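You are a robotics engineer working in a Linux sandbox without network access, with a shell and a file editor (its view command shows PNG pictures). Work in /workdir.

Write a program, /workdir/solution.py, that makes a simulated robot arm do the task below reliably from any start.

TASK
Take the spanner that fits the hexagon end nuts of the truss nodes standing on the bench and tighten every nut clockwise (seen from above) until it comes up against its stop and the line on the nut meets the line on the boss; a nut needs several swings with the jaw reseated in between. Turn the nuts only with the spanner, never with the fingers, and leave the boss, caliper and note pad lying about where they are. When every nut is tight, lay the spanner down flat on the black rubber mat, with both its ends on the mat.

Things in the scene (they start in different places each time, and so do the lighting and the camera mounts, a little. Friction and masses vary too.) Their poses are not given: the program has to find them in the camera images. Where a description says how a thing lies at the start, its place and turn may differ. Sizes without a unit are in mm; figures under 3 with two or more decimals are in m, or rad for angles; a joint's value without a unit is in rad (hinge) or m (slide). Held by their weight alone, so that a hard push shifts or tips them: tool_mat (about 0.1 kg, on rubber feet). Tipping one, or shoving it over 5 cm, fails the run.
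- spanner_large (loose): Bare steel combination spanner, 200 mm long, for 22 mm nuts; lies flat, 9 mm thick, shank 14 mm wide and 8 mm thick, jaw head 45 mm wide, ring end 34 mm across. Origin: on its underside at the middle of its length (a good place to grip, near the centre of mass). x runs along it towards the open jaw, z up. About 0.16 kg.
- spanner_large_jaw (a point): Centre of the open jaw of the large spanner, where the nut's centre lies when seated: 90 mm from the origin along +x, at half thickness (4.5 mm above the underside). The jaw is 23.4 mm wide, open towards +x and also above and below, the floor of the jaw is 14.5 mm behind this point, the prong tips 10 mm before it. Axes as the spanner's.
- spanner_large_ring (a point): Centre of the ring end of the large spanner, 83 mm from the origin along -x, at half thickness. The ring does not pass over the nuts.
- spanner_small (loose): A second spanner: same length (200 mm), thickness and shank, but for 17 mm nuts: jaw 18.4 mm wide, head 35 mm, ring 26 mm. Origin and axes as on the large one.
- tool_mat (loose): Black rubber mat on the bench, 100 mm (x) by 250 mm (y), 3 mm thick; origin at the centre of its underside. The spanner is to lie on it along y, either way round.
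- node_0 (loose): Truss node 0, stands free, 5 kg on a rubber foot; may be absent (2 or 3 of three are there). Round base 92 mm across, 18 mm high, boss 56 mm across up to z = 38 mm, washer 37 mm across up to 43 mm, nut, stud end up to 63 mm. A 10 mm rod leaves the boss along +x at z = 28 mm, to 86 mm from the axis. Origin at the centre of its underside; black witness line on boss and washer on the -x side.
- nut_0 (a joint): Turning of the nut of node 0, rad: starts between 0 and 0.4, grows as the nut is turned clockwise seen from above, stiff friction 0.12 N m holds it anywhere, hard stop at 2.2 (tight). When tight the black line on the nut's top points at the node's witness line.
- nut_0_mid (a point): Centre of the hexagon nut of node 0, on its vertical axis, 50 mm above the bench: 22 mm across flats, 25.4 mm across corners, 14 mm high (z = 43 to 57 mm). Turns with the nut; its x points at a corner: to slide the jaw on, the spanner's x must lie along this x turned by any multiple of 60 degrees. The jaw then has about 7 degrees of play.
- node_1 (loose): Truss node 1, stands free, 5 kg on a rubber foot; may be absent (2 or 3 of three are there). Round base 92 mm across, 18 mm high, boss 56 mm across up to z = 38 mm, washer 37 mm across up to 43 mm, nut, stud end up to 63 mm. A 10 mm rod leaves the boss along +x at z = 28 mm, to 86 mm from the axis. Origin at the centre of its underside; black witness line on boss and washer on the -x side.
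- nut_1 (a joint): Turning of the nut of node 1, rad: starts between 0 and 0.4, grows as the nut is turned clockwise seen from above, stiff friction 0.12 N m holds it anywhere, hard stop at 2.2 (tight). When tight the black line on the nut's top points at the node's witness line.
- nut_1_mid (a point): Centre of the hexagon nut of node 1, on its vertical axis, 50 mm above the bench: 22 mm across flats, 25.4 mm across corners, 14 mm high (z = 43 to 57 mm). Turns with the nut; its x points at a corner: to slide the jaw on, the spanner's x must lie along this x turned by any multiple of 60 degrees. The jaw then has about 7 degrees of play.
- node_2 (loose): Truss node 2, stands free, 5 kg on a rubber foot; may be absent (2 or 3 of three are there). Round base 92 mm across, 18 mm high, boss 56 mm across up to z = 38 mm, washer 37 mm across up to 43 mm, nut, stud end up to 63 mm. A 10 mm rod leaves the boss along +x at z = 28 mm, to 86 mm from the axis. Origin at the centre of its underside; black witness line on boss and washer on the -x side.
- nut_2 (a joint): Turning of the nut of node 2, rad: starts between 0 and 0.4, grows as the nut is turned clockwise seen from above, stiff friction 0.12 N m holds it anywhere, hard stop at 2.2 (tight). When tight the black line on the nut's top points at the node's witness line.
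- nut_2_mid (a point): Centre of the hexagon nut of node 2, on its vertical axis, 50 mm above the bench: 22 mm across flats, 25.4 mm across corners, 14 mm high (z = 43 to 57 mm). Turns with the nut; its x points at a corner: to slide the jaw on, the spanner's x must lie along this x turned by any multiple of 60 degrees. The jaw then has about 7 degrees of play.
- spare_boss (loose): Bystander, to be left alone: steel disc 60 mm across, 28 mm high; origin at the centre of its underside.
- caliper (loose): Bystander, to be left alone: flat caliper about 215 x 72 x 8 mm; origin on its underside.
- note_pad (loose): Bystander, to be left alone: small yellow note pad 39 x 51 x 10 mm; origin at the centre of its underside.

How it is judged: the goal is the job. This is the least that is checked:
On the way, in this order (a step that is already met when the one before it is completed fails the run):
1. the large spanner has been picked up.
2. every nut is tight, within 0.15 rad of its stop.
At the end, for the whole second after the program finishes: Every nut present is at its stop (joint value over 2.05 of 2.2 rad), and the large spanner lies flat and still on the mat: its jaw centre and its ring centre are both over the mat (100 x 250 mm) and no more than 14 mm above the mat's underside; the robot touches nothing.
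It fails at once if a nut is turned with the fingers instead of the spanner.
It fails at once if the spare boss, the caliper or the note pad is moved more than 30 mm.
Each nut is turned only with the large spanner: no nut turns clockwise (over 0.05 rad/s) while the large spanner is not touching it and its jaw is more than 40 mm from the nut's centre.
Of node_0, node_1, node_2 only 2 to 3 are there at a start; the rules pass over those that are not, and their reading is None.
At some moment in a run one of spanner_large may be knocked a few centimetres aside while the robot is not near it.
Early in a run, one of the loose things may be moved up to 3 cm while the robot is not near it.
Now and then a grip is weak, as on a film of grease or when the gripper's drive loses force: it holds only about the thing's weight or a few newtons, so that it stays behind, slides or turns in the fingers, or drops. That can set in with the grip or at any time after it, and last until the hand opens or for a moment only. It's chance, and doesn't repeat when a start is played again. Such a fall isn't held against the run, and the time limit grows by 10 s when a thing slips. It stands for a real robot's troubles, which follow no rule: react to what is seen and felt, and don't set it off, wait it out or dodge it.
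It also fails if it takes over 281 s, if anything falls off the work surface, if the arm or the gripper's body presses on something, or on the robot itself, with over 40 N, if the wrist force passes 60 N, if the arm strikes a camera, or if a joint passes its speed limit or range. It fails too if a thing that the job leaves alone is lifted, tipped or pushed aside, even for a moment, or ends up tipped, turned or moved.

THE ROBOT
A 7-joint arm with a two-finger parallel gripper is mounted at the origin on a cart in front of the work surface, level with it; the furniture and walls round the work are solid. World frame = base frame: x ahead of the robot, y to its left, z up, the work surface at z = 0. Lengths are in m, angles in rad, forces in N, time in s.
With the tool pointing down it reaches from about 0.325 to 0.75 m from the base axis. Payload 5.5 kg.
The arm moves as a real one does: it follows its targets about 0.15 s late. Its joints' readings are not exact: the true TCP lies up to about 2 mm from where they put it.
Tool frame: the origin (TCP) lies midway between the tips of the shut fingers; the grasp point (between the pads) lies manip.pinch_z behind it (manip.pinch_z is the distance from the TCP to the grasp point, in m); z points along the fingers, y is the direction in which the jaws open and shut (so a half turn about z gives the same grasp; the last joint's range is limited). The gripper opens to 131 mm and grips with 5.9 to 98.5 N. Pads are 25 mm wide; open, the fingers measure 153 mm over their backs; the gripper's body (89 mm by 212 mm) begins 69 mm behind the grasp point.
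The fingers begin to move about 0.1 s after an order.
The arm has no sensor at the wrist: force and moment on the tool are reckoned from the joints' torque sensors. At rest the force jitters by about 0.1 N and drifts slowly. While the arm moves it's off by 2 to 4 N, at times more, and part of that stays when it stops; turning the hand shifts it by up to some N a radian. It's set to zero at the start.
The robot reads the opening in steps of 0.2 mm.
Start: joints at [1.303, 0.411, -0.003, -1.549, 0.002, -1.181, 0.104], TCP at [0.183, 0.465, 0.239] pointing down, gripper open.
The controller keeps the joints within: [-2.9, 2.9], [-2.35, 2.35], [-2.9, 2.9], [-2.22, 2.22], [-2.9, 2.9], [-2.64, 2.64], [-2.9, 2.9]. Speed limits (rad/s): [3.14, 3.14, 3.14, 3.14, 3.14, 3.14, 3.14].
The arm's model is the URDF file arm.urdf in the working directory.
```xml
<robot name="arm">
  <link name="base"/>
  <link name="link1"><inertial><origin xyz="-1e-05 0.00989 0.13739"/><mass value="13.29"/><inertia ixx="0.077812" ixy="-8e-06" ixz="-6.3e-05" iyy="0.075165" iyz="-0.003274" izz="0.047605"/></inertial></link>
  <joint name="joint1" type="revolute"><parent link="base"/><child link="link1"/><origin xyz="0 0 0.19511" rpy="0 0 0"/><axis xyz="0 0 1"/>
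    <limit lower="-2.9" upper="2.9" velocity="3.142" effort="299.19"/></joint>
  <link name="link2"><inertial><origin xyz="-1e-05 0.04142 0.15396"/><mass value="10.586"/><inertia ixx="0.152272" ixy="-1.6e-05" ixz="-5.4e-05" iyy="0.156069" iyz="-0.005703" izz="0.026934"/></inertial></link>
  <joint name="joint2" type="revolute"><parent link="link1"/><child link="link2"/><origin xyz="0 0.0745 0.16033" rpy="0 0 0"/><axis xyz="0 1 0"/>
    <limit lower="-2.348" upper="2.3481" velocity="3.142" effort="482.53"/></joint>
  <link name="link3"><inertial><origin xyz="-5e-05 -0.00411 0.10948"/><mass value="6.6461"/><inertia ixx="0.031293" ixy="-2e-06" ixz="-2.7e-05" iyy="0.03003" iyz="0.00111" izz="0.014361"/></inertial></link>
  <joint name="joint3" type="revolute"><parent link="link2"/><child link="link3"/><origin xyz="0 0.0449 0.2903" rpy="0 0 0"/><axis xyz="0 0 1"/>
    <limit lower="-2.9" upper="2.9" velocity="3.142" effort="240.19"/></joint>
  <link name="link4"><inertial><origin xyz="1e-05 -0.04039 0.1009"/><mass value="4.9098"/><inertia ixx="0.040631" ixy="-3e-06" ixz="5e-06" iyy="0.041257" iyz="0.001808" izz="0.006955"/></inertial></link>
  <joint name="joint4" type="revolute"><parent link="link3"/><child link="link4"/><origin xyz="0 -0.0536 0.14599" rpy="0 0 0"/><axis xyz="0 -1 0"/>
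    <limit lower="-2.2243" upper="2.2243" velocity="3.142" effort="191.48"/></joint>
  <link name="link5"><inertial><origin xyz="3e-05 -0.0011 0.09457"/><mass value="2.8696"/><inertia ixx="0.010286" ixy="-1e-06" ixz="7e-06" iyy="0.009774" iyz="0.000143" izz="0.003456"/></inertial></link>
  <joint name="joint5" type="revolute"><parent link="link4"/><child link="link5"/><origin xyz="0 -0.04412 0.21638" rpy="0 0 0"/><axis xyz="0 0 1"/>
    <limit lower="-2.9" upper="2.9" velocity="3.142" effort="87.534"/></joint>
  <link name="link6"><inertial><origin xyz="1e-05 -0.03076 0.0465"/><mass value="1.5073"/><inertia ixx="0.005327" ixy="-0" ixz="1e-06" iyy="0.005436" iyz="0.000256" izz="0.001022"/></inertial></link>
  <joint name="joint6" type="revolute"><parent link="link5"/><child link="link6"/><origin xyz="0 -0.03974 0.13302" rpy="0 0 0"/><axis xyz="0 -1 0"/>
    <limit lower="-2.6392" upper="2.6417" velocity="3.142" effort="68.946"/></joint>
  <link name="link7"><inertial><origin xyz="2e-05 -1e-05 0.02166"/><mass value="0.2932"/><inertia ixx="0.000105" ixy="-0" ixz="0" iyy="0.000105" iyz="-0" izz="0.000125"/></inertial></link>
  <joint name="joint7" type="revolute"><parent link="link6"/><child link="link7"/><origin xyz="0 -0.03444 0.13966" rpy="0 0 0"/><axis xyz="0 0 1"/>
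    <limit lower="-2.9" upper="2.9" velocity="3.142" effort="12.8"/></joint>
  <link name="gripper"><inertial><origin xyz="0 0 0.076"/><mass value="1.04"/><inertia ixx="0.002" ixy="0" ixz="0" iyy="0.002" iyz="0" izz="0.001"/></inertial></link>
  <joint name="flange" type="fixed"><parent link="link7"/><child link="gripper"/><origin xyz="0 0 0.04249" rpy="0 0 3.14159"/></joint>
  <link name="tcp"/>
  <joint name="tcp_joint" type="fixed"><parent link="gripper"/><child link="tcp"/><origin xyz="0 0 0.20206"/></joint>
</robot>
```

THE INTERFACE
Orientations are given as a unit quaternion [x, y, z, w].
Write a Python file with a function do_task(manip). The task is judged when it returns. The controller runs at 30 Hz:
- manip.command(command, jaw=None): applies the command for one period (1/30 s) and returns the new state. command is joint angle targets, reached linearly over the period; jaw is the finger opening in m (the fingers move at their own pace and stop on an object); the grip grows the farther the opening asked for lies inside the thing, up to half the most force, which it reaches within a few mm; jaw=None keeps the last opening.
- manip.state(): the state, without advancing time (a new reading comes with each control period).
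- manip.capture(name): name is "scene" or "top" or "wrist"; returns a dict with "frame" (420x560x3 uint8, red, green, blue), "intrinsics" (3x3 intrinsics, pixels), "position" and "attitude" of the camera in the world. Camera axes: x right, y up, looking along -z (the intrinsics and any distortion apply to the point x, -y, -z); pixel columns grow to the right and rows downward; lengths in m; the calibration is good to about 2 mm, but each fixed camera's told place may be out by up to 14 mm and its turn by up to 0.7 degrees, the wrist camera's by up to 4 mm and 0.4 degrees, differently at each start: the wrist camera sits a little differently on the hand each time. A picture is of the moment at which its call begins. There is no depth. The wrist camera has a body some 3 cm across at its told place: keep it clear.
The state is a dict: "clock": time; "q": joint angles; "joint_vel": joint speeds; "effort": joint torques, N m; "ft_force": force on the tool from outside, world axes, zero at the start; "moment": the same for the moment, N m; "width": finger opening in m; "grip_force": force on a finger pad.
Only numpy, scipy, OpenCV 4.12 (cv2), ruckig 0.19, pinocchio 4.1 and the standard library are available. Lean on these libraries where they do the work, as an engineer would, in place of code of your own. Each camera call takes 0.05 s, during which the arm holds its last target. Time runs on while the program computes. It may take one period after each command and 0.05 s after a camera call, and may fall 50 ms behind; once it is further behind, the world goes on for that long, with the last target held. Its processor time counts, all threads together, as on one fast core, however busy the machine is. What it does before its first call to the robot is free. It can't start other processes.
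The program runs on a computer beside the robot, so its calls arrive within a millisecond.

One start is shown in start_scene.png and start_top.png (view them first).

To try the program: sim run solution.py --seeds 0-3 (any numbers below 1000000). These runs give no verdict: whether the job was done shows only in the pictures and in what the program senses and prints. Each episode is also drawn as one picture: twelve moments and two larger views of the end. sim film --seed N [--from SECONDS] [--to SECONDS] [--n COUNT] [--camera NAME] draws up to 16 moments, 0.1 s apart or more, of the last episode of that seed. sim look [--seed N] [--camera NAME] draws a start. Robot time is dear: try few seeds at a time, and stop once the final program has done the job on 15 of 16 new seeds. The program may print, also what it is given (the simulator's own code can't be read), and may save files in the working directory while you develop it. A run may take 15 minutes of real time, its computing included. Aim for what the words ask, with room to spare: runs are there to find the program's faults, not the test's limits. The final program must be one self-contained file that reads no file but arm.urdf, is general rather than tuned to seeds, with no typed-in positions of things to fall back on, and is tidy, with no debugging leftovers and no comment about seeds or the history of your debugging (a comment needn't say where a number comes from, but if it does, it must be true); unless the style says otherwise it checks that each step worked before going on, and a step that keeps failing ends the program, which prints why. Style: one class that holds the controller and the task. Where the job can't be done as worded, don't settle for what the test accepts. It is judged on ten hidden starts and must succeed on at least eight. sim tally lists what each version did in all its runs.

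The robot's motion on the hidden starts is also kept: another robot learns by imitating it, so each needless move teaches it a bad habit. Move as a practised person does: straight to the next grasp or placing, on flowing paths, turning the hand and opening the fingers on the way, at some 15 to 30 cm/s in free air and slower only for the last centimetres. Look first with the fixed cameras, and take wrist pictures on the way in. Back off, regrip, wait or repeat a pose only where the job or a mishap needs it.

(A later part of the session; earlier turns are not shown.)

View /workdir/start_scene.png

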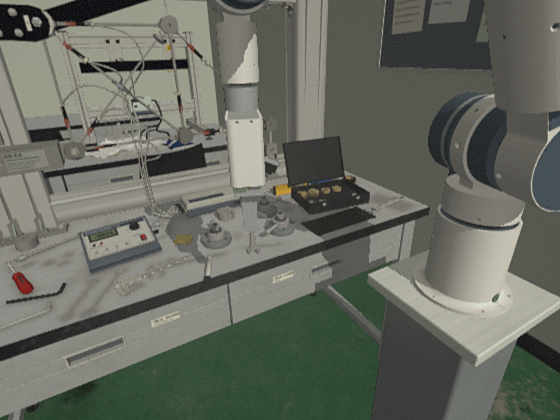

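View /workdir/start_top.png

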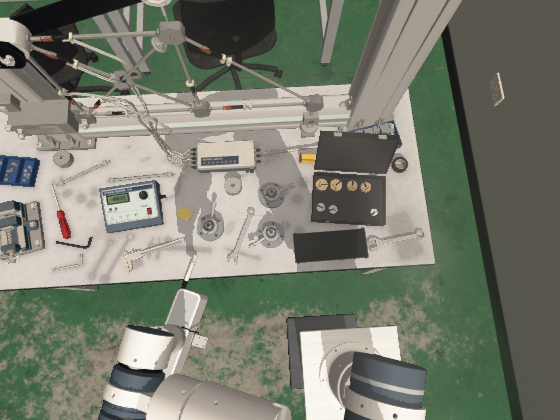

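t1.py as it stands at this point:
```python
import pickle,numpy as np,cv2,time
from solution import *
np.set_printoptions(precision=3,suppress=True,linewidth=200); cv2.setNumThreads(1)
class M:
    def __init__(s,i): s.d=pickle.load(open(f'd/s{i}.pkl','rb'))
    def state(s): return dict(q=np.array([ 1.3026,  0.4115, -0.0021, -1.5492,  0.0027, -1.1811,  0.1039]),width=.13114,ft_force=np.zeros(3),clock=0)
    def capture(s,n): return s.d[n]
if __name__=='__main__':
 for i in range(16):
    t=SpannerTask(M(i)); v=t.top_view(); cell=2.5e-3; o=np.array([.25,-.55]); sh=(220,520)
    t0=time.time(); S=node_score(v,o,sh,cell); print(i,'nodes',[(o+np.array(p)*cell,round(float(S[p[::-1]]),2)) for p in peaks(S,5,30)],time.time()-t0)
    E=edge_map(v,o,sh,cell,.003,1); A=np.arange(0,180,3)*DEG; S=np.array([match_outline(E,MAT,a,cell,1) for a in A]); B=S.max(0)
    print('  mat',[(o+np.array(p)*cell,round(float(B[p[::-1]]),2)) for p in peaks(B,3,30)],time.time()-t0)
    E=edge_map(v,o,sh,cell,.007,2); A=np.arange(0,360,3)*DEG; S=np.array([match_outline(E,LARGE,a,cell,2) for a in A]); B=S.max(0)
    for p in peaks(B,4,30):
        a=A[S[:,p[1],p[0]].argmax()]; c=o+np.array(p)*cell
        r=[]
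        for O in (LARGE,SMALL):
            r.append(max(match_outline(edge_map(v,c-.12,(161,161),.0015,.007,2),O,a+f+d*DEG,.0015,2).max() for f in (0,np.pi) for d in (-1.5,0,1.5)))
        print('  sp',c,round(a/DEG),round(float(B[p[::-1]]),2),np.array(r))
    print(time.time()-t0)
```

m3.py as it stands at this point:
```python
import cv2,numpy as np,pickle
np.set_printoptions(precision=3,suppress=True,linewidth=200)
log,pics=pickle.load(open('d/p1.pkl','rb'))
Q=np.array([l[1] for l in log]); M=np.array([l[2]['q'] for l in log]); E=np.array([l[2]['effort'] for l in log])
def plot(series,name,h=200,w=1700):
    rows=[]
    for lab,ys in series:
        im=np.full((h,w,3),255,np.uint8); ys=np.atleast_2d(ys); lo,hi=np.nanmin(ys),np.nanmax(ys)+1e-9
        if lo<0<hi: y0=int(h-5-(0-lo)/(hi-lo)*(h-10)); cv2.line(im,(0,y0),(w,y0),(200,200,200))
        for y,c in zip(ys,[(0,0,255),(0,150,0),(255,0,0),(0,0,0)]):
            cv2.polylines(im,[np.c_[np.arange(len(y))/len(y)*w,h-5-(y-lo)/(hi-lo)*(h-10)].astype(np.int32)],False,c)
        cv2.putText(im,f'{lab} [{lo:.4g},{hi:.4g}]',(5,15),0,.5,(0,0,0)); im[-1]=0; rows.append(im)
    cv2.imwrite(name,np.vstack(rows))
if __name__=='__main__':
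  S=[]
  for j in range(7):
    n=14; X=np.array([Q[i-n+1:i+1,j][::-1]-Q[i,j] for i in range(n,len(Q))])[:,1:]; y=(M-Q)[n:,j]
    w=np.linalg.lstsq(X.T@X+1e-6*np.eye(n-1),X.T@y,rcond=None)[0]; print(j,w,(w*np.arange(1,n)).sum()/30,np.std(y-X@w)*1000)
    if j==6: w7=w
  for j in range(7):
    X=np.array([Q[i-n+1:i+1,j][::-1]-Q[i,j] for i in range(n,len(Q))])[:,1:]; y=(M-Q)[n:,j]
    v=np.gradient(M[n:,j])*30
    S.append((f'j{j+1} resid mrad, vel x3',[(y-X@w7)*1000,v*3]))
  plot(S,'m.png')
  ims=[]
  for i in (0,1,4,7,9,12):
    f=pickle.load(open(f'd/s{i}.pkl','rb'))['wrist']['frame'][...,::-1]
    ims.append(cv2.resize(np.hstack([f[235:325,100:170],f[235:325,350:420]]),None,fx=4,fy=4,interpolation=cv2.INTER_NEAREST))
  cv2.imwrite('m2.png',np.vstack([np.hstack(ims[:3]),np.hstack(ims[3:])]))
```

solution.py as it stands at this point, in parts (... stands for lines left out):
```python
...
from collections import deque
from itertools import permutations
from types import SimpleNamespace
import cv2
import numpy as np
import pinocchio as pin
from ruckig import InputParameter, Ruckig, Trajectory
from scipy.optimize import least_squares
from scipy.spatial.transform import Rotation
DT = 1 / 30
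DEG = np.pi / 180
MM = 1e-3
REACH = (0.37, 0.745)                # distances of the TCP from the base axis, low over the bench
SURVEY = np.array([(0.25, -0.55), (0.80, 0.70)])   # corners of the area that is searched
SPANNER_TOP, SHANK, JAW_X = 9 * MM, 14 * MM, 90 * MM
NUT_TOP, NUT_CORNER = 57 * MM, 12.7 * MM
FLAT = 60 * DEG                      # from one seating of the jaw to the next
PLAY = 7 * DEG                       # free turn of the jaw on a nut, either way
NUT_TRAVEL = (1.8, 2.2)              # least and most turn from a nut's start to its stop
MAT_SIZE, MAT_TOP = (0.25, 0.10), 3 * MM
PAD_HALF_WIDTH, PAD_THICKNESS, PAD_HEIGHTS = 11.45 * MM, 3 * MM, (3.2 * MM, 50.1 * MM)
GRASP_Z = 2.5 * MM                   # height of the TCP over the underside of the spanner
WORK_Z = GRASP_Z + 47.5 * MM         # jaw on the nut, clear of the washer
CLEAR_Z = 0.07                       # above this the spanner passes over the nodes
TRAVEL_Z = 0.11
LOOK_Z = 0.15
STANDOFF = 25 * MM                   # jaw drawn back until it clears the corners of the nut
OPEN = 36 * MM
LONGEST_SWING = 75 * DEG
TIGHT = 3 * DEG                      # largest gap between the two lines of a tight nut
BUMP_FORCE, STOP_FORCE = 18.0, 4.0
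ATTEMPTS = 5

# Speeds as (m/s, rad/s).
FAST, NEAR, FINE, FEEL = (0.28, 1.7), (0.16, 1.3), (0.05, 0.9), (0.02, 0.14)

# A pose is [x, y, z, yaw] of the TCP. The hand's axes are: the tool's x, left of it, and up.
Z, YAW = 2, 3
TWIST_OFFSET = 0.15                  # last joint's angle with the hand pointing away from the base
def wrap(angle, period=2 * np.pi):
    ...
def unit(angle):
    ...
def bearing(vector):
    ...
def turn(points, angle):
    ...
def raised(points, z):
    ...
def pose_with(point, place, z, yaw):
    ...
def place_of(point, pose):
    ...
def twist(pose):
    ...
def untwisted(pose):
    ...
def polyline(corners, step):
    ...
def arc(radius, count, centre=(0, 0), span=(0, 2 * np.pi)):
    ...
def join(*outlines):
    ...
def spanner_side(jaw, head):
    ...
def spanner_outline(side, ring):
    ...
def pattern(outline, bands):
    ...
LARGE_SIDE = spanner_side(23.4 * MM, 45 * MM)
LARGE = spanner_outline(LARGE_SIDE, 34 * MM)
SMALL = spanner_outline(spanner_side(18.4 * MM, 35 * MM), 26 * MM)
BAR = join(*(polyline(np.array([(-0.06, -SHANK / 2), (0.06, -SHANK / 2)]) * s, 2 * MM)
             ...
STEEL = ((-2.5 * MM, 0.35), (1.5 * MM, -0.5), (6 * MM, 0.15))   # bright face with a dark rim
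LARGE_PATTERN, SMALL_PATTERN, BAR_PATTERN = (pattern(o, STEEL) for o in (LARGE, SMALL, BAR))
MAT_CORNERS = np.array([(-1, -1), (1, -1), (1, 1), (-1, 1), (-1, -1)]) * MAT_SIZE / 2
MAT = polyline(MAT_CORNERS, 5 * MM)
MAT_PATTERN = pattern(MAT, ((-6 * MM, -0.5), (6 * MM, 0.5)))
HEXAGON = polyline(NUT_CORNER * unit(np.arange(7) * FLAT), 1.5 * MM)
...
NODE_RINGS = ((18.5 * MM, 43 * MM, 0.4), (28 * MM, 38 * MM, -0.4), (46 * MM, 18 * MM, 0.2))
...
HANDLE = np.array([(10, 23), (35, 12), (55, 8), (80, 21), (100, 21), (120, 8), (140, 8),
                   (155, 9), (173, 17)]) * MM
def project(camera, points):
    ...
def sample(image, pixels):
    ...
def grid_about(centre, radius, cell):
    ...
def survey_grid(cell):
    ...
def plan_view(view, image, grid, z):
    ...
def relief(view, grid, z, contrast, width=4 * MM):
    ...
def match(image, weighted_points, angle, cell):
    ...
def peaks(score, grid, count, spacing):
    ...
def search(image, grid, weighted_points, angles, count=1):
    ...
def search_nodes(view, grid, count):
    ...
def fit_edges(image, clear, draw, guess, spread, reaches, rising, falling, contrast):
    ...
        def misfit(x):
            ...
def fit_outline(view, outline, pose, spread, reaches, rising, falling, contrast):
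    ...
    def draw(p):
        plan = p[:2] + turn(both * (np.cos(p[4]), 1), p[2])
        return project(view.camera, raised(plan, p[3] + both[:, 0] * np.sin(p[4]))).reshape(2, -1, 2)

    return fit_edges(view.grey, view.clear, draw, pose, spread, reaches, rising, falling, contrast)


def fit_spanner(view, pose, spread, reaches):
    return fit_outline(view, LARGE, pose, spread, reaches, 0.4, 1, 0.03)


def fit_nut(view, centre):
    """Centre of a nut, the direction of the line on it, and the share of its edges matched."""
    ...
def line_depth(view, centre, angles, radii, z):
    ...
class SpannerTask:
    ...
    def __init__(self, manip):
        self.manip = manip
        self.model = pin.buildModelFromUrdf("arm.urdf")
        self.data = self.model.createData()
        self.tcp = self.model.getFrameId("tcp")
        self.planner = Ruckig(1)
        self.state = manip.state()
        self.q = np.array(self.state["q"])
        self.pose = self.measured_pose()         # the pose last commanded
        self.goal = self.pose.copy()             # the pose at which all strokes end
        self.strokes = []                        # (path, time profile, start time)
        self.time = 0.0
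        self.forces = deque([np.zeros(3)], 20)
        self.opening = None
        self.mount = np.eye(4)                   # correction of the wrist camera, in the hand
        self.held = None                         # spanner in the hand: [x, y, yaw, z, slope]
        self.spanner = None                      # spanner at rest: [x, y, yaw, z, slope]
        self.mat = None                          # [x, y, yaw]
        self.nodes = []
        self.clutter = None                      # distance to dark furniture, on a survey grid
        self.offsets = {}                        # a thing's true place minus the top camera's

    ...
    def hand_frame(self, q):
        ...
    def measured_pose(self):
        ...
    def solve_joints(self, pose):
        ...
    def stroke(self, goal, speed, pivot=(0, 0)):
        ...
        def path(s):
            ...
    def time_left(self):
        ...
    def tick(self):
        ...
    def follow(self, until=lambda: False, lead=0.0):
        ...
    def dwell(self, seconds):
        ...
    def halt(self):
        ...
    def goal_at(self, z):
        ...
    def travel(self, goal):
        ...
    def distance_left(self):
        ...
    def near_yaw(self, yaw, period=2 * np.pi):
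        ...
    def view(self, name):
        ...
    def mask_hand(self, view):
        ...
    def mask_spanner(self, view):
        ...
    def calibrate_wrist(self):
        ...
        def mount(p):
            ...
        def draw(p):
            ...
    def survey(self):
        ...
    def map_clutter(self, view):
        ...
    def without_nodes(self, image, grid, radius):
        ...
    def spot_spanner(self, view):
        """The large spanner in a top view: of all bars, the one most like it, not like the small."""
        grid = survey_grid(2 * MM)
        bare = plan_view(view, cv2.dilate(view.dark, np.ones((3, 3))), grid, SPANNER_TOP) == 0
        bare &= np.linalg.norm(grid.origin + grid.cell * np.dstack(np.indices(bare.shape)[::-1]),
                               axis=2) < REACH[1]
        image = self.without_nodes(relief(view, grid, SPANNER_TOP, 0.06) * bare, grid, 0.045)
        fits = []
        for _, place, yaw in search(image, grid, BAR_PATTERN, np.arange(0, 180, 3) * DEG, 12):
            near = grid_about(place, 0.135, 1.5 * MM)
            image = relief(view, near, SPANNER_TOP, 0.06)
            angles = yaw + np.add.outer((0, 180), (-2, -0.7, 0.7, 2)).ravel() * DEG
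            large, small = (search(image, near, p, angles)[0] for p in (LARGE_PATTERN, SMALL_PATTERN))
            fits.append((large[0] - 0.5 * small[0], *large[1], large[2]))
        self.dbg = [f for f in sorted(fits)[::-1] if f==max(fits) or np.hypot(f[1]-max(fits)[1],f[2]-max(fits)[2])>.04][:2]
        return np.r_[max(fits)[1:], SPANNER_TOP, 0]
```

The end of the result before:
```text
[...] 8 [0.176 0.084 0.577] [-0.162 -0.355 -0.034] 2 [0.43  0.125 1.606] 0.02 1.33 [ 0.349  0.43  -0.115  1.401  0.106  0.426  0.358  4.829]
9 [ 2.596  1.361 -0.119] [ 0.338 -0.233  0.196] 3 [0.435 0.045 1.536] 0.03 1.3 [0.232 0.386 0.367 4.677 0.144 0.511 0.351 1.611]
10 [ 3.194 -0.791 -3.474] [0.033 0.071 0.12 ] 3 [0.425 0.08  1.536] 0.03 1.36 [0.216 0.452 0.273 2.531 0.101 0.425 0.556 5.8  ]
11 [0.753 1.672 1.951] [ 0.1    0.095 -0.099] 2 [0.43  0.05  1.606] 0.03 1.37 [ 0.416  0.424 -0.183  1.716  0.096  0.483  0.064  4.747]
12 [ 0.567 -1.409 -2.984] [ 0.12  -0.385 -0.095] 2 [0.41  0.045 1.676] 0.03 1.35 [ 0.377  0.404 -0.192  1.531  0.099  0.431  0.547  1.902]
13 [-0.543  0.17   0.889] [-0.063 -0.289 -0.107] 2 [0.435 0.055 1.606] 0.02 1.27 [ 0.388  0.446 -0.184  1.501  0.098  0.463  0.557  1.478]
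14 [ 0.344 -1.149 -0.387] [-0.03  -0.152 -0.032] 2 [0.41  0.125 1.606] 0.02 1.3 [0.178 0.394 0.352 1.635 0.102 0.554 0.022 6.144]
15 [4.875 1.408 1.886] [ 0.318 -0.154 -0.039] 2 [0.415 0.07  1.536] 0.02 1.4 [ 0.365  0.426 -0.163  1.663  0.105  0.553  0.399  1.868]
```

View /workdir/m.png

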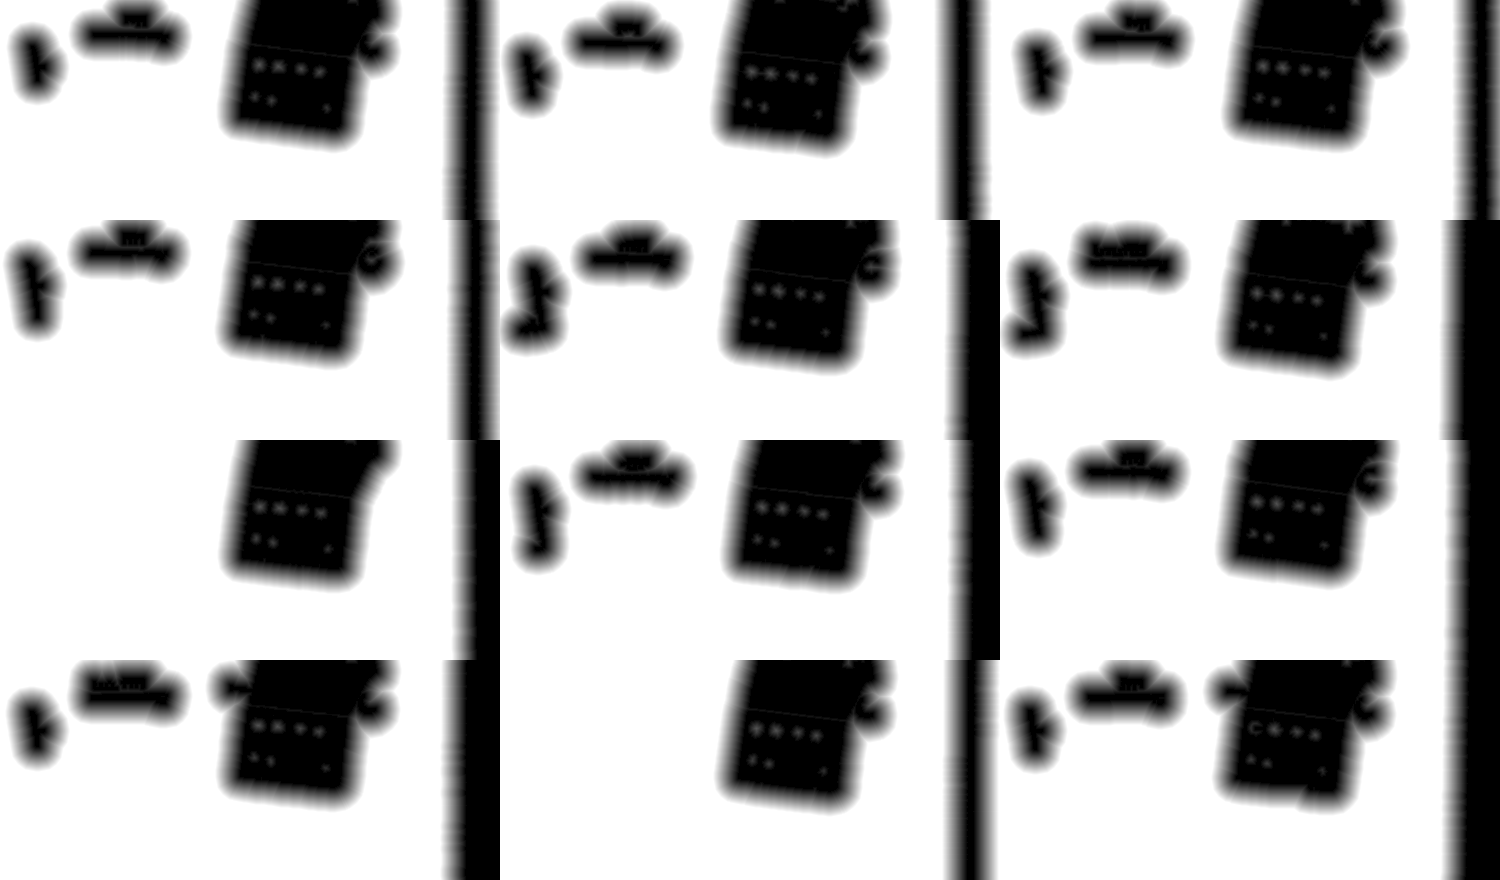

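```bash
cd /workdir; python - <<'E'
s=open('solution.py').read()
a=s.index("        self.dbg =")
s=s[:a]+'''        return np.r_[max(fits)[1:], SPANNER_TOP, 0]

    def offset(self):
        """What to add to a place that the top camera gave."""
        return np.median(list(self.offsets.values()), axis=0) if self.offsets else np.zeros(2)

    def place(self, node):
        return node.top + self.offset() if node.place is None else node.place

    def locate_spanner(self, view, angles, z=SPANNER_TOP, radius=0.15):
        """Seek the spanner round where it is thought to lie; returns its pose and the share matched."""
        grid = grid_about(self.spanner[:2], radius, 1.5 * MM)
        (_, place, yaw), = search(relief(view, grid, z, 0.06), grid, LARGE_PATTERN,
                                  self.spanner[2] + angles)
        self.tick()
        lying = z == SPANNER_TOP
        spread = (5 * MM, 5 * MM, 3 * DEG) + ((MM, 0) if lying else (0.015, 0.2))
        return fit_spanner(view, [*place, yaw, z, 0], spread, (3, 2, 1.5) if lying else (8, 5, 3, 1.5))

    def locate_nodes(self, view):
        """Place the nodes that are still to be done, as far as the wrist camera sees them."""
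        for node in self.nodes:
            centre = project(view.camera, raised([self.place(node)], NUT_TOP))
            if node.tight or sample(view.clear, centre[None])[0, 0] < 0.99:
                continue
            (score, place), = search_nodes(view, grid_about(self.place(node), 0.1, 2 * MM), 1)
            self.tick()
            if score > 0.2:
                self.read_nut(view, node, place)
                self.tick()

    def read_nut(self, view, node, near):
        """Measure a nut's place, the direction of its line and that of the witness line."""
        place, line, share = fit_nut(view, near)
        if share < 0.65:
            return False
        self.offsets.setdefault(node.name, place - node.top)
        node.place, node.line = place, line
        if node.witness is None:
            node.witness, node.doubt = line - np.mean(NUT_TRAVEL), np.ptp(NUT_TRAVEL) / 2
        angles = node.witness + np.arange(-1, 1, 0.04) * (node.doubt + 6 * DEG)
        depth = line_depth(view, place, angles, np.arange(21, 27.5) * MM, NODE_RINGS[1][1])
        if depth.max() > 0.4:
            weights = np.maximum(depth - depth.max() / 2, 0)
            node.witness, node.doubt = np.average(angles, weights=weights), DEG
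        return True

    def check_grip(self, view):
        """Make sure that the spanner still sits in the fingers as it was taken."""
        pose, share = fit_spanner(view.in_hand, self.held, (4 * MM, MM, DEG, 0, 2 * DEG), (6, 3, 1.5))
        shift = np.abs(pose - self.held)
        if share < 0.4 or shift[0] > 2 * MM or shift[2] > 1.5 * DEG or shift[4] > 2.5 * DEG:
            self.loose = True
            raise RuntimeError("the spanner has shifted in the fingers")
        self.held[:3] += 0.5 * (pose - self.held)[:3]

    def note_drop(self):
        self.halt()
        self.spanner = np.r_[place_of(self.held[:2], self.pose), self.pose[YAW], SPANNER_TOP, 0]
        self.held = None

    # ---------------------------------------------------------------------------------- planning

    def jaw(self):
        return self.held[:2] + JAW_X * unit(self.held[2])

    def nut_pose(self, node, yaw, back=0.0, z=WORK_Z):
        """The pose with the spanner pointing at a nut along yaw, its jaw drawn back by so much."""
        return pose_with(self.jaw(), self.place(node) - back * unit(yaw), z, yaw - self.held[2])

    def remaining(self, node):
        """Clockwise turn that a nut has left to its stop."""
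        return wrap(node.line - node.witness - 1) + 1

    def clearance(self, node, yaws):
        """Room round the spanner and the fingers, seated or drawn back, for each direction."""
        place, grid = self.place(node), survey_grid(2.5 * MM)
        behind, radii = np.vstack([HANDLE, HANDLE + (STANDOFF, 0)]).T
        discs = place - unit(yaws)[:, None] * behind[:, None]
        room = cv2.remap(self.clutter, np.float32((discs - self.offset() - grid.origin) / grid.cell),
                         None, cv2.INTER_LINEAR, borderMode=cv2.BORDER_REPLICATE) - 5 * MM
        for other in self.nodes:
            if other is not node:
                size = NUT_CORNER + (10 * MM if other.place is None else 0)
                room = np.minimum(room, np.linalg.norm(discs - self.place(other), axis=2) - size)
        room = (room - radii).min(1)
        for back in (JAW_X, JAW_X + STANDOFF):
            reach = np.linalg.norm(place - back * unit(yaws), axis=1)
            room = np.minimum(room, np.minimum(reach - REACH[0], REACH[1] - reach) + 0.015)
        return room

    def plan_swing(self, node, from_here=False):
        """Direction in which to seat the jaw, and how far to turn the nut in that swing.

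        The rest of the turn is split into as few swings as fit into a free sector. With from_here
        the spanner has to get to that sector at the height of the nut.
        """
        radial = bearing(self.place(node))
        yaws = radial + np.arange(-150, 151) * DEG
        room = self.clearance(node, yaws)
        now = self.goal[YAW]
        if node.line is None:
            left, seats = NUT_TRAVEL[1], yaws[::10]
        else:
            left = self.remaining(node)
            seats = radial + wrap(node.line - radial, FLAT) + np.arange(-2, 3) * FLAT
        plans = [(left, 1)] if left < LONGEST_SWING else []
        plans += [(first, count) for first in np.arange(15, 76, 10) * DEG for count in (2, 3)
                  if 10 * DEG < left - first - (count - 2) * FLAT < LONGEST_SWING]
        options = []
        for seat in seats:
            for first, count in plans:
                ends = [seat, seat - first - PLAY, seat + (count - 1) * FLAT - left - PLAY - 3 * DEG]
                ends += [seat - first + FLAT] * (count > 1) + [now] * from_here
                low, high = (int(round((f(ends) - yaws[0]) / DEG)) for f in (min, max))
                if low >= 0 and high < len(yaws):
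                    least = room[low:high + 1].min()
                    merit = (min(least, 0.012) + 0.3 * min(least, 0.03) - 0.005 * count
                             - 0.001 * abs(seat - now) - 0.002 * abs(first - left / count)
                             - 0.002 * (yaws[(low + high) // 2] - radial) ** 2)
                    options.append((merit, seat, first, count == 1))
        return max(options)[1:]

    def node_order(self):
        """The loose nuts in the order of the shortest way from here to the mat."""
        def length(order):
            places = [self.goal[:2], *(self.place(node) for node in order), self.mat[:2]]
            return np.linalg.norm(np.diff(places, axis=0), axis=1).sum()

        return min(permutations(node for node in self.nodes if not node.tight), key=length)

    # ------------------------------------------------------------------------------------- steps

    def find_spanner(self):
        """Come over the spanner and measure its pose with the wrist camera."""
        self.travel(np.r_[self.spanner[:2], LOOK_Z, self.spanner[2]])
        self.follow(until=lambda: self.distance_left() < 0.02 and self.pose[Z] > LOOK_Z - 0.02)
        view = self.view("wrist")
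        pose, share = self.locate_spanner(view, np.arange(-3, 4, 1.5) * DEG)
        if share < 0.55:
            self.follow()
            view = self.view("wrist")
            for z in (SPANNER_TOP, 0.025, 0.04, 0.055):
                pose, share = max((pose, share),
                                  self.locate_spanner(view, np.arange(0, 360, 2.5) * DEG, z, 0.2),
                                  key=lambda fit: fit[1])
                if share > 0.7:
                    break
        if share < 0.5:
            raise RuntimeError("the large spanner is not where it was expected")
        if not self.offsets and np.linalg.norm(pose[:2] - self.spanner[:2]) < 0.03:
            self.offsets["spanner"] = pose[:2] - self.spanner[:2]
        self.spanner = pose
        return view

    def pick_up(self):
        self.opening = OPEN
        view = self.find_spanner()
        x, y, yaw, top, _ = self.spanner
        grasp_z = GRASP_Z + (top - SPANNER_TOP if top > SPANNER_TOP + 4 * MM else 0)
        self.stroke(untwisted(np.r_[x, y, self.goal[Z], yaw]), FAST)
        self.follow(lead=0.5)
        self.stroke(self.goal_at(grasp_z + 0.01), NEAR)
        self.locate_nodes(view)
        self.follow(until=lambda: self.pose[Z] < grasp_z + 0.035)
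        pose, share = fit_spanner(self.view("wrist"), self.spanner,
                                  (3 * MM, 3 * MM, 2 * DEG, MM, 0), (6, 3, 1.5))
        if share < 0.4:
            raise RuntimeError("the spanner moved as the hand came down")
        self.spanner = pose
        self.stroke(np.r_[pose[:2], grasp_z, self.near_yaw(pose[2])], FINE)
        self.follow()
        self.dwell(0.1)
        self.opening = 0.0
        for _ in range(30):
            self.tick()
            if self.state["grip_force"] > 30:
                break
        self.dwell(0.07)
        if abs(self.state["width"] - SHANK) > 2 * MM or self.state["grip_force"] < 30:
            raise RuntimeError("the fingers have no firm hold of the shank")
        held, share = fit_spanner(self.view("wrist").in_hand, [0, 0, 0, SPANNER_TOP - GRASP_Z, pose[4]],
                                  (3 * MM, MM, DEG, 2 * MM, 0), (6, 3, 1.5))
        self.held, self.loose = held, share < 0.4 or abs(held[4]) > 2 * DEG
        if grasp_z == GRASP_Z:
            self.rest = np.r_[self.goal]

    def approach(self, node):
        """Bring the jaw over the bench in front of a nut, and read the nut on the way."""
        yaw = self.plan_swing(node)[0]
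        self.travel(self.nut_pose(node, yaw, STANDOFF + 0.012, TRAVEL_Z))
        self.follow(until=lambda: self.distance_left() < 0.015 and self.pose[Z] > TRAVEL_Z - 0.015)
        node.place, expected = None, node.place
        view = self.view("wrist")
        self.check_grip(view)
        self.tick()
        self.locate_nodes(view)
        if node.place is None:
            self.stroke(self.nut_pose(node, self.goal[YAW], 0.06, LOOK_Z + 0.03), NEAR)
            self.follow()
            self.locate_nodes(self.view("wrist"))
        if node.place is None:
            raise RuntimeError("a nut is not to be seen")

    def inspect(self, node):
        """Take a close picture of nut and spanner."""
        view = self.view("wrist")
        seen = self.read_nut(view, node, node.place)
        self.tick()
        self.check_grip(view)
        if not seen:
            raise RuntimeError("the nut is not to be seen in front of the jaw")

    def seat(self, node, yaw):
        """Slide the jaw onto the nut; returns its direction there."""
        yaw += wrap(node.line - yaw, FLAT)
        lined_up = self.nut_pose(node, yaw, STANDOFF)
        far_off = np.linalg.norm(place_of(self.jaw(), lined_up) - place_of(self.jaw(), self.goal)) > 3 * MM
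        self.stroke(lined_up, FINE, self.jaw())
        self.follow(lead=0 if far_off else 0.25)
        self.stroke(self.nut_pose(node, yaw), FINE)
        free = np.mean(list(self.forces)[-3:], axis=0)
        if self.follow(until=lambda: (free - self.forces[-1])[:2] @ unit(yaw) > 10, lead=0.03):
            raise RuntimeError("the jaw does not go onto the nut")
        return yaw

    def swing_to_stop(self, node, yaw):
        """Swing until the stop is felt; True if it was."""
        stop, margin = yaw - PLAY - self.remaining(node), node.doubt + 4 * DEG
        if stop + margin < yaw:
            self.stroke(self.nut_pose(node, stop + margin), NEAR[:1] + FINE[1:], self.jaw())
            self.follow(lead=0.2)
        self.stroke(self.nut_pose(node, stop - margin), FEEL, self.jaw())
        self.dwell(0.3)
        free, along = np.mean(list(self.forces)[-3:], axis=0), unit(stop + np.pi / 2)
        felt = self.follow(until=lambda: (free - self.forces[-1])[:2] @ along > STOP_FORCE)
        self.halt()
        return felt

    def unseat(self, node):
        """Ease the jaw back into the middle of its play and draw it off the nut."""
        yaw = self.goal[YAW] + self.held[2] + 0.7 * PLAY
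        self.stroke(self.nut_pose(node, yaw), NEAR, self.jaw())
        self.follow(lead=0.3)
        self.stroke(self.nut_pose(node, yaw, STANDOFF), NEAR)

    def tighten(self, node):
        self.approach(node)
        yaw, angle, last = self.plan_swing(node)
        self.stroke(self.nut_pose(node, yaw, STANDOFF, self.goal[Z]), FAST, self.jaw())
        self.follow(lead=0.45)
        self.stroke(self.goal_at(WORK_Z), NEAR)
        for _ in range(6):
            self.follow(lead=0.2)
            self.inspect(node)
            yaw = self.seat(node, yaw)
            felt = False
            if last:
                felt = self.swing_to_stop(node, yaw)
            else:
                self.stroke(self.nut_pose(node, yaw - PLAY - angle), NEAR[:1] + FINE[1:], self.jaw())
                self.follow(lead=0.05)
            node.line -= yaw - PLAY - self.goal[YAW] - self.held[2]
            self.unseat(node)
            self.follow(lead=0.15)
            if last:
                self.inspect(node)
                if self.remaining(node) < TIGHT + node.doubt and (felt or node.doubt <= DEG):
                    node.tight = True
                    return
            yaw, angle, last = self.plan_swing(node, from_here=True)
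            self.stroke(self.nut_pose(node, yaw, STANDOFF), NEAR, self.jaw() + (STANDOFF, 0))
        raise RuntimeError("the nut does not come tight")

    def set_down(self, place, z, yaw):
        """Lower the spanner's middle onto a place, let go and lift the hand."""
        self.stroke(pose_with(self.held[:2], place, self.goal[Z], self.near_yaw(yaw, np.pi)), NEAR)
        self.follow(lead=0.5)
        self.stroke(self.goal_at(z + 0.012), NEAR)
        self.follow(lead=0.3)
        self.stroke(self.goal_at(z), FINE)
        self.follow()
        self.dwell(0.1)
        self.spanner = np.r_[place, self.goal[YAW], SPANNER_TOP, 0]
        self.held, self.opening = None, OPEN
        self.dwell(0.25)
        self.stroke(self.goal_at(TRAVEL_Z), FAST)

    def lay_on_mat(self):
        guess = self.mat[:2] + self.offset()
        self.travel(pose_with(self.held[:2], guess, TRAVEL_Z + 0.02, self.near_yaw(self.mat[2], np.pi)))
        self.follow(until=lambda: self.distance_left() < 0.03 and self.pose[Z] > TRAVEL_Z)
        view = self.view("wrist")
        grid = grid_about(guess, 0.19, 4 * MM)
        (_, place, yaw), = search(relief(view, grid, MAT_TOP, 0.3, 8 * MM), grid, MAT_PATTERN,
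                                  self.mat[2] + np.arange(-21, 22, 3) * DEG)
        self.tick()
        mat, share = fit_outline(view, MAT, [*place, yaw, MAT_TOP, 0], (0.01, 0.01, 0.1, 0, 0),
                                 (8, 3), 1, 0, 0.2)
        if share < 0.4:
            raise RuntimeError("the mat is not where it was expected")
        self.tick()
        self.check_grip(view)
        self.set_down(mat[:2], GRASP_Z + MAT_TOP + 0.5 * MM, mat[2])
        self.follow(lead=0.15)
        pose, share = fit_spanner(self.view("wrist"), self.spanner + (0, 0, 0, MAT_TOP, 0),
                                  (5 * MM, 5 * MM, 3 * DEG, MM, 0), (8, 3, 1.5))
        ends = turn(pose[:2] + np.outer((-0.1, 0.1), unit(pose[2])) - mat[:2], -mat[2])
        if share < 0.5 or (np.abs(ends) > np.array(MAT_SIZE) / 2).any():
            raise RuntimeError("the spanner does not lie on the mat")
        self.follow()

    def recover(self):
        self.halt()
        if self.held is None:
            self.opening = OPEN
            self.dwell(0.25)

    def run(self):
        try:
            self.calibrate_wrist()
            self.survey()
        except RuntimeError as trouble:
            print(f"Giving up: {trouble}.")
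            return
        failures = 0
        while failures < ATTEMPTS:
            try:
                if self.held is None:
                    self.pick_up()
                elif not all(node.tight for node in self.nodes):
                    self.tighten(self.node_order()[0])
                    failures = 0
                else:
                    self.lay_on_mat()
                    print(f"Done: {len(self.nodes)} nuts are tight and the spanner lies on the mat.")
                    return
            except RuntimeError as trouble:
                failures += 1
                print(f"{self.state['clock']:.1f} s: {trouble}.")
                self.recover()
        print("Giving up: the step keeps failing.")


def do_task(manip):
    SpannerTask(manip).run()
'''
s=s.replace("        self.spanner = None                      #","        self.loose = False                       # the spanner has to be put down and taken anew\n        self.spanner = None                      #")
s=s.replace("ATTEMPTS = 5","ATTEMPTS = 2")
open('solution.py','w').write(s)
E
cat > dbg_tail.py <<'E'


import pickle as _pk, time as _tm, os as _os
np.set_printoptions(precision=2,suppress=True,linewidth=200)
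_L=dict(ticks=[],pics=[],ev=[]); _T=[None]
def _ev(*a):
    _L['ev'].append(f"{_T[0].state['clock']:6.2f} "+' '.join(str(x) for x in a))
def _wrapf(name,fmt):
    f=globals()[name]
    def g(*a,**k):
        r=f(*a,**k); _ev('   ',name,fmt(r)); return r
    globals()[name]=g
_wrapf('fit_spanner',lambda r:(r[0]/[MM,MM,DEG,MM,DEG],round(float(r[1]),2)))
_wrapf('fit_nut',lambda r:(r[0]/MM,round(float(wrap(r[1])/DEG),1),round(float(r[2]),2)))
class _M:
    def __init__(s,m): s.m=m
    def state(s): return s.m.state()
    def capture(s,n):
        st=s.m.state(); c=s.m.capture(n); _L['pics'].append((n,st,c,None if _T[0].held is None else _T[0].held.copy())); _ev('pic',len(_L['pics'])-1,n); return c
    def command(s,q,j):
        st=s.m.command(q,_inject(_T[0],j)); _L['ticks'].append((st,_T[0].pose.copy(),np.array(q))); return st
def _inject(t,j): return j
def _wrapm(name,fmt):
    f=getattr(SpannerTask,name)
    def g(self,*a,**k):
        if fmt is None: _ev(name)
        r=f(self,*a,**k)
        if fmt: _ev('  ',name,fmt(self,a,r))
        return r
    setattr(SpannerTask,name,g)
for _n in ('pick_up','approach','seat','unseat','lay_on_mat','set_down','recover'): _wrapm(_n,None)
_wrapm('swing_to_stop',lambda s,a,r:(r,'past predicted',round(float((a[1]-PLAY-s.remaining(a[0])-s.goal[3]-s.held[2])/DEG),1)))
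_wrapm('read_nut',lambda s,a,r:r and (a[1].name,'left',round(float(s.remaining(a[1])/DEG),1),'witness',round(float(wrap(a[1].witness)/DEG),1),round(a[1].doubt/DEG)))
_wrapm('plan_swing',lambda s,a,r:(np.array(r[:2])/DEG,r[2],'room',round(float(s.clearance(a[0],r[0]-np.linspace(0,r[1]+PLAY,40)).min()/MM))))
def do_task(manip):
    t=_T[0]=SpannerTask(_M(manip))
    try: t.run()
    finally:
        _L['mount']=t.mount
        k='%d'%(abs(_L['pics'][1][2]['position'][0])*1e7%1e4); print('LOG',k)
        _pk.dump(_L,open(f'd/r{k}.pkl','wb')); open(f'd/r{k}.txt','w').write('\n'.join(_L['ev'])+'\n')
E
cat > go.sh <<'E'
cat solution.py dbg_tail.py $2 > dbg.py; sim run dbg.py --seeds $1
E
cat > pl.py <<'E'
import sys,pickle,numpy as np,cv2
from t1 import *
t=SpannerTask(M(0)); L=pickle.load(open(f'd/r{sys.argv[1]}.pkl','rb')); a,b=(float(sys.argv[2]),float(sys.argv[3])) if len(sys.argv)>2 else (0,999)
T=[x for x in L['ticks'] if a<=x[0]['clock']<=b]; c=np.array([x[0]['clock'] for x in T]); H=np.array([t.hand_frame(x[0]['q']) for x in T])
F=np.einsum('nji,nj->ni',H[:,:3,:3],np.array([x[0]['ft_force'] for x in T])); g=lambda k:np.array([x[0][k] for x in T])
v=np.linalg.norm(np.gradient(H[:,:3,3],c,axis=0),axis=1)
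rows=[];h,w=170,1700
for lab,ys in [('F hand xyz',F.T),('mz, effort7',[g('moment')[:,2],g('effort')[:,6]]),('yaw',[np.unwrap(np.arctan2(H[:,1,0],H[:,0,0]))/DEG]),('z',[H[:,2,3]/MM]),('speed',[v]),('width',[np.minimum(g('width'),.02)/MM]),('grip',[g('grip_force')]),('dt',[np.diff(c,prepend=c[0]).clip(0,.3)])]:
    im=np.full((h,w,3),255,np.uint8); ys=np.array(ys); lo,hi=ys.min(),ys.max()+1e-9
    for s in range(int(c[0])+1,int(c[-1])+1): x=int((s-c[0])/np.ptp(c)*w); cv2.line(im,(x,0),(x,h),(230,230,230)); cv2.putText(im,str(s),(x,h-3),0,.35,(99,99,99))
    if lo<0<hi: y0=int(h-5+lo/(hi-lo)*(h-10)); cv2.line(im,(0,y0),(w,y0),(200,200,200))
    for y,k in zip(ys,[(0,0,255),(0,150,0),(255,0,0)]): cv2.polylines(im,[np.c_[(c-c[0])/np.ptp(c)*w,h-5-(y-lo)/(hi-lo)*(h-10)].astype(np.int32)],False,k)
    cv2.putText(im,f'{lab} [{lo:.4g},{hi:.4g}]',(5,15),0,.5,(0,0,0)); im[-1]=0; rows.append(im)
cv2.imwrite('m.png',np.vstack(rows))
E
rm -f d/r*; sh go.sh 6; cat d/r*.txt
```

```text
seed 6: ran (21.21 s, 1.21 s of it while the program computed)
  peaks (forces smoothed over 0.04 s; joint_speed as a share of its limit): {'wrist_N': 8.91, 'joint_speed': 0.55}
  printed:
    13.6 s: the nut is not to be seen in front of the jaw.
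    19.9 s: the nut is not to be seen in front of the jaw.
    Giving up: the step keeps failing.
    LOG 1095
seed 6 drawn, picture: /workdir/pics/film_19_6.png
1 run
  0.00 pic 0 wrist
  0.00 pic 1 top
  0.00 pick_up
  2.67 pic 2 wrist
  2.76     fit_spanner (array([430.71, 330.44,  95.62,   9.31,   0.  ]), 0.83)
  2.79     fit_nut (array([583.19, 274.5 ]), 112.6, 0.85)
  2.79    read_nut (1, 'left', 98.7, 'witness', 13.9, 1)
  3.73 pic 3 wrist
  3.73     fit_spanner (array([430.09, 330.17,  95.41,   9.65,   0.  ]), 0.85)
  4.71 pic 4 wrist
  4.71     fit_spanner (array([-0.07, -0.03,  0.23,  7.65,  0.  ]), 0.86)
  4.71 approach
  4.71    plan_swing (array([52.64, 65.  ]), False, 'room', 25)
  6.29 pic 5 wrist
  6.29     fit_spanner (array([-0.03,  0.33, -0.21,  7.65,  0.76]), 0.86)
  6.41     fit_nut (array([610.29, 151.07]), 42.9, 0.0)
  6.41    read_nut False
  6.47     fit_nut (array([581.81, 274.75]), 112.5, 0.0)
  6.47    read_nut False
  7.44 pic 6 wrist
  7.53     fit_nut (array([609.94, 151.44]), -16.3, 0.0)
  7.53    read_nut False
  7.59     fit_nut (array([581.64, 274.91]), 112.7, 0.98)
  7.59    read_nut (1, 'left', 97.5, 'witness', 15.2, 1)
  7.62    plan_swing (array([52.71, 65.  ]), False, 'room', 26)
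  8.99 pic 7 wrist
  8.99     fit_nut (array([581.38, 274.86]), 112.5, 0.98)
  8.99    read_nut (1, 'left', 97.6, 'witness', 14.9, 1)
  9.07     fit_spanner (array([0.04, 0.14, 0.05, 7.65, 0.36]), 0.86)
  9.07 seat
 11.61 unseat
 12.34    plan_swing (array([47.55, 32.63]), True, 'room', 44)
 13.51 pic 8 wrist
 13.51     fit_nut (array([581.68, 275.03]), 59.4, 0.0)
 13.51    read_nut False
 13.59     fit_spanner (array([-0.  ,  0.45, -0.2 ,  7.65,  0.36]), 0.88)
 13.59 recover
 13.59 approach
 13.59    plan_swing (array([47.55, 32.63]), True, 'room', 44)
 14.12 pic 9 wrist
 14.12     fit_spanner (array([ 0.03,  0.28, -0.05,  7.65,  0.37]), 0.81)
 14.24     fit_nut (array([610.19, 151.04]), -136.9, 0.0)
 14.24    read_nut False
 14.31     fit_nut (array([581.63, 274.97]), 59.4, 0.98)
 14.31    read_nut (1, 'left', 44.4, 'witness', 15.0, 1)
 14.34    plan_swing (array([-0.6 , 44.41]), True, 'room', 83)
 15.71 pic 10 wrist
 15.71     fit_nut (array([582.28, 275.06]), 59.1, 0.98)
 15.71    read_nut (1, 'left', 44.3, 'witness', 14.8, 1)
 15.79     fit_spanner (array([ 0.01,  0.17, -0.11,  7.65,  0.35]), 0.92)
 15.79 seat
 19.09    swing_to_stop (False, 'past predicted', 4.5)
 19.09 unseat
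 19.82 pic 11 wrist
 19.82     fit_nut (array([582.42, 274.35]), 20.7, 0.0)
 19.82    read_nut False
 19.91     fit_spanner (array([ 0.04,  0.22, -0.15,  7.65,  0.76]), 0.91)
 19.91 recover
```

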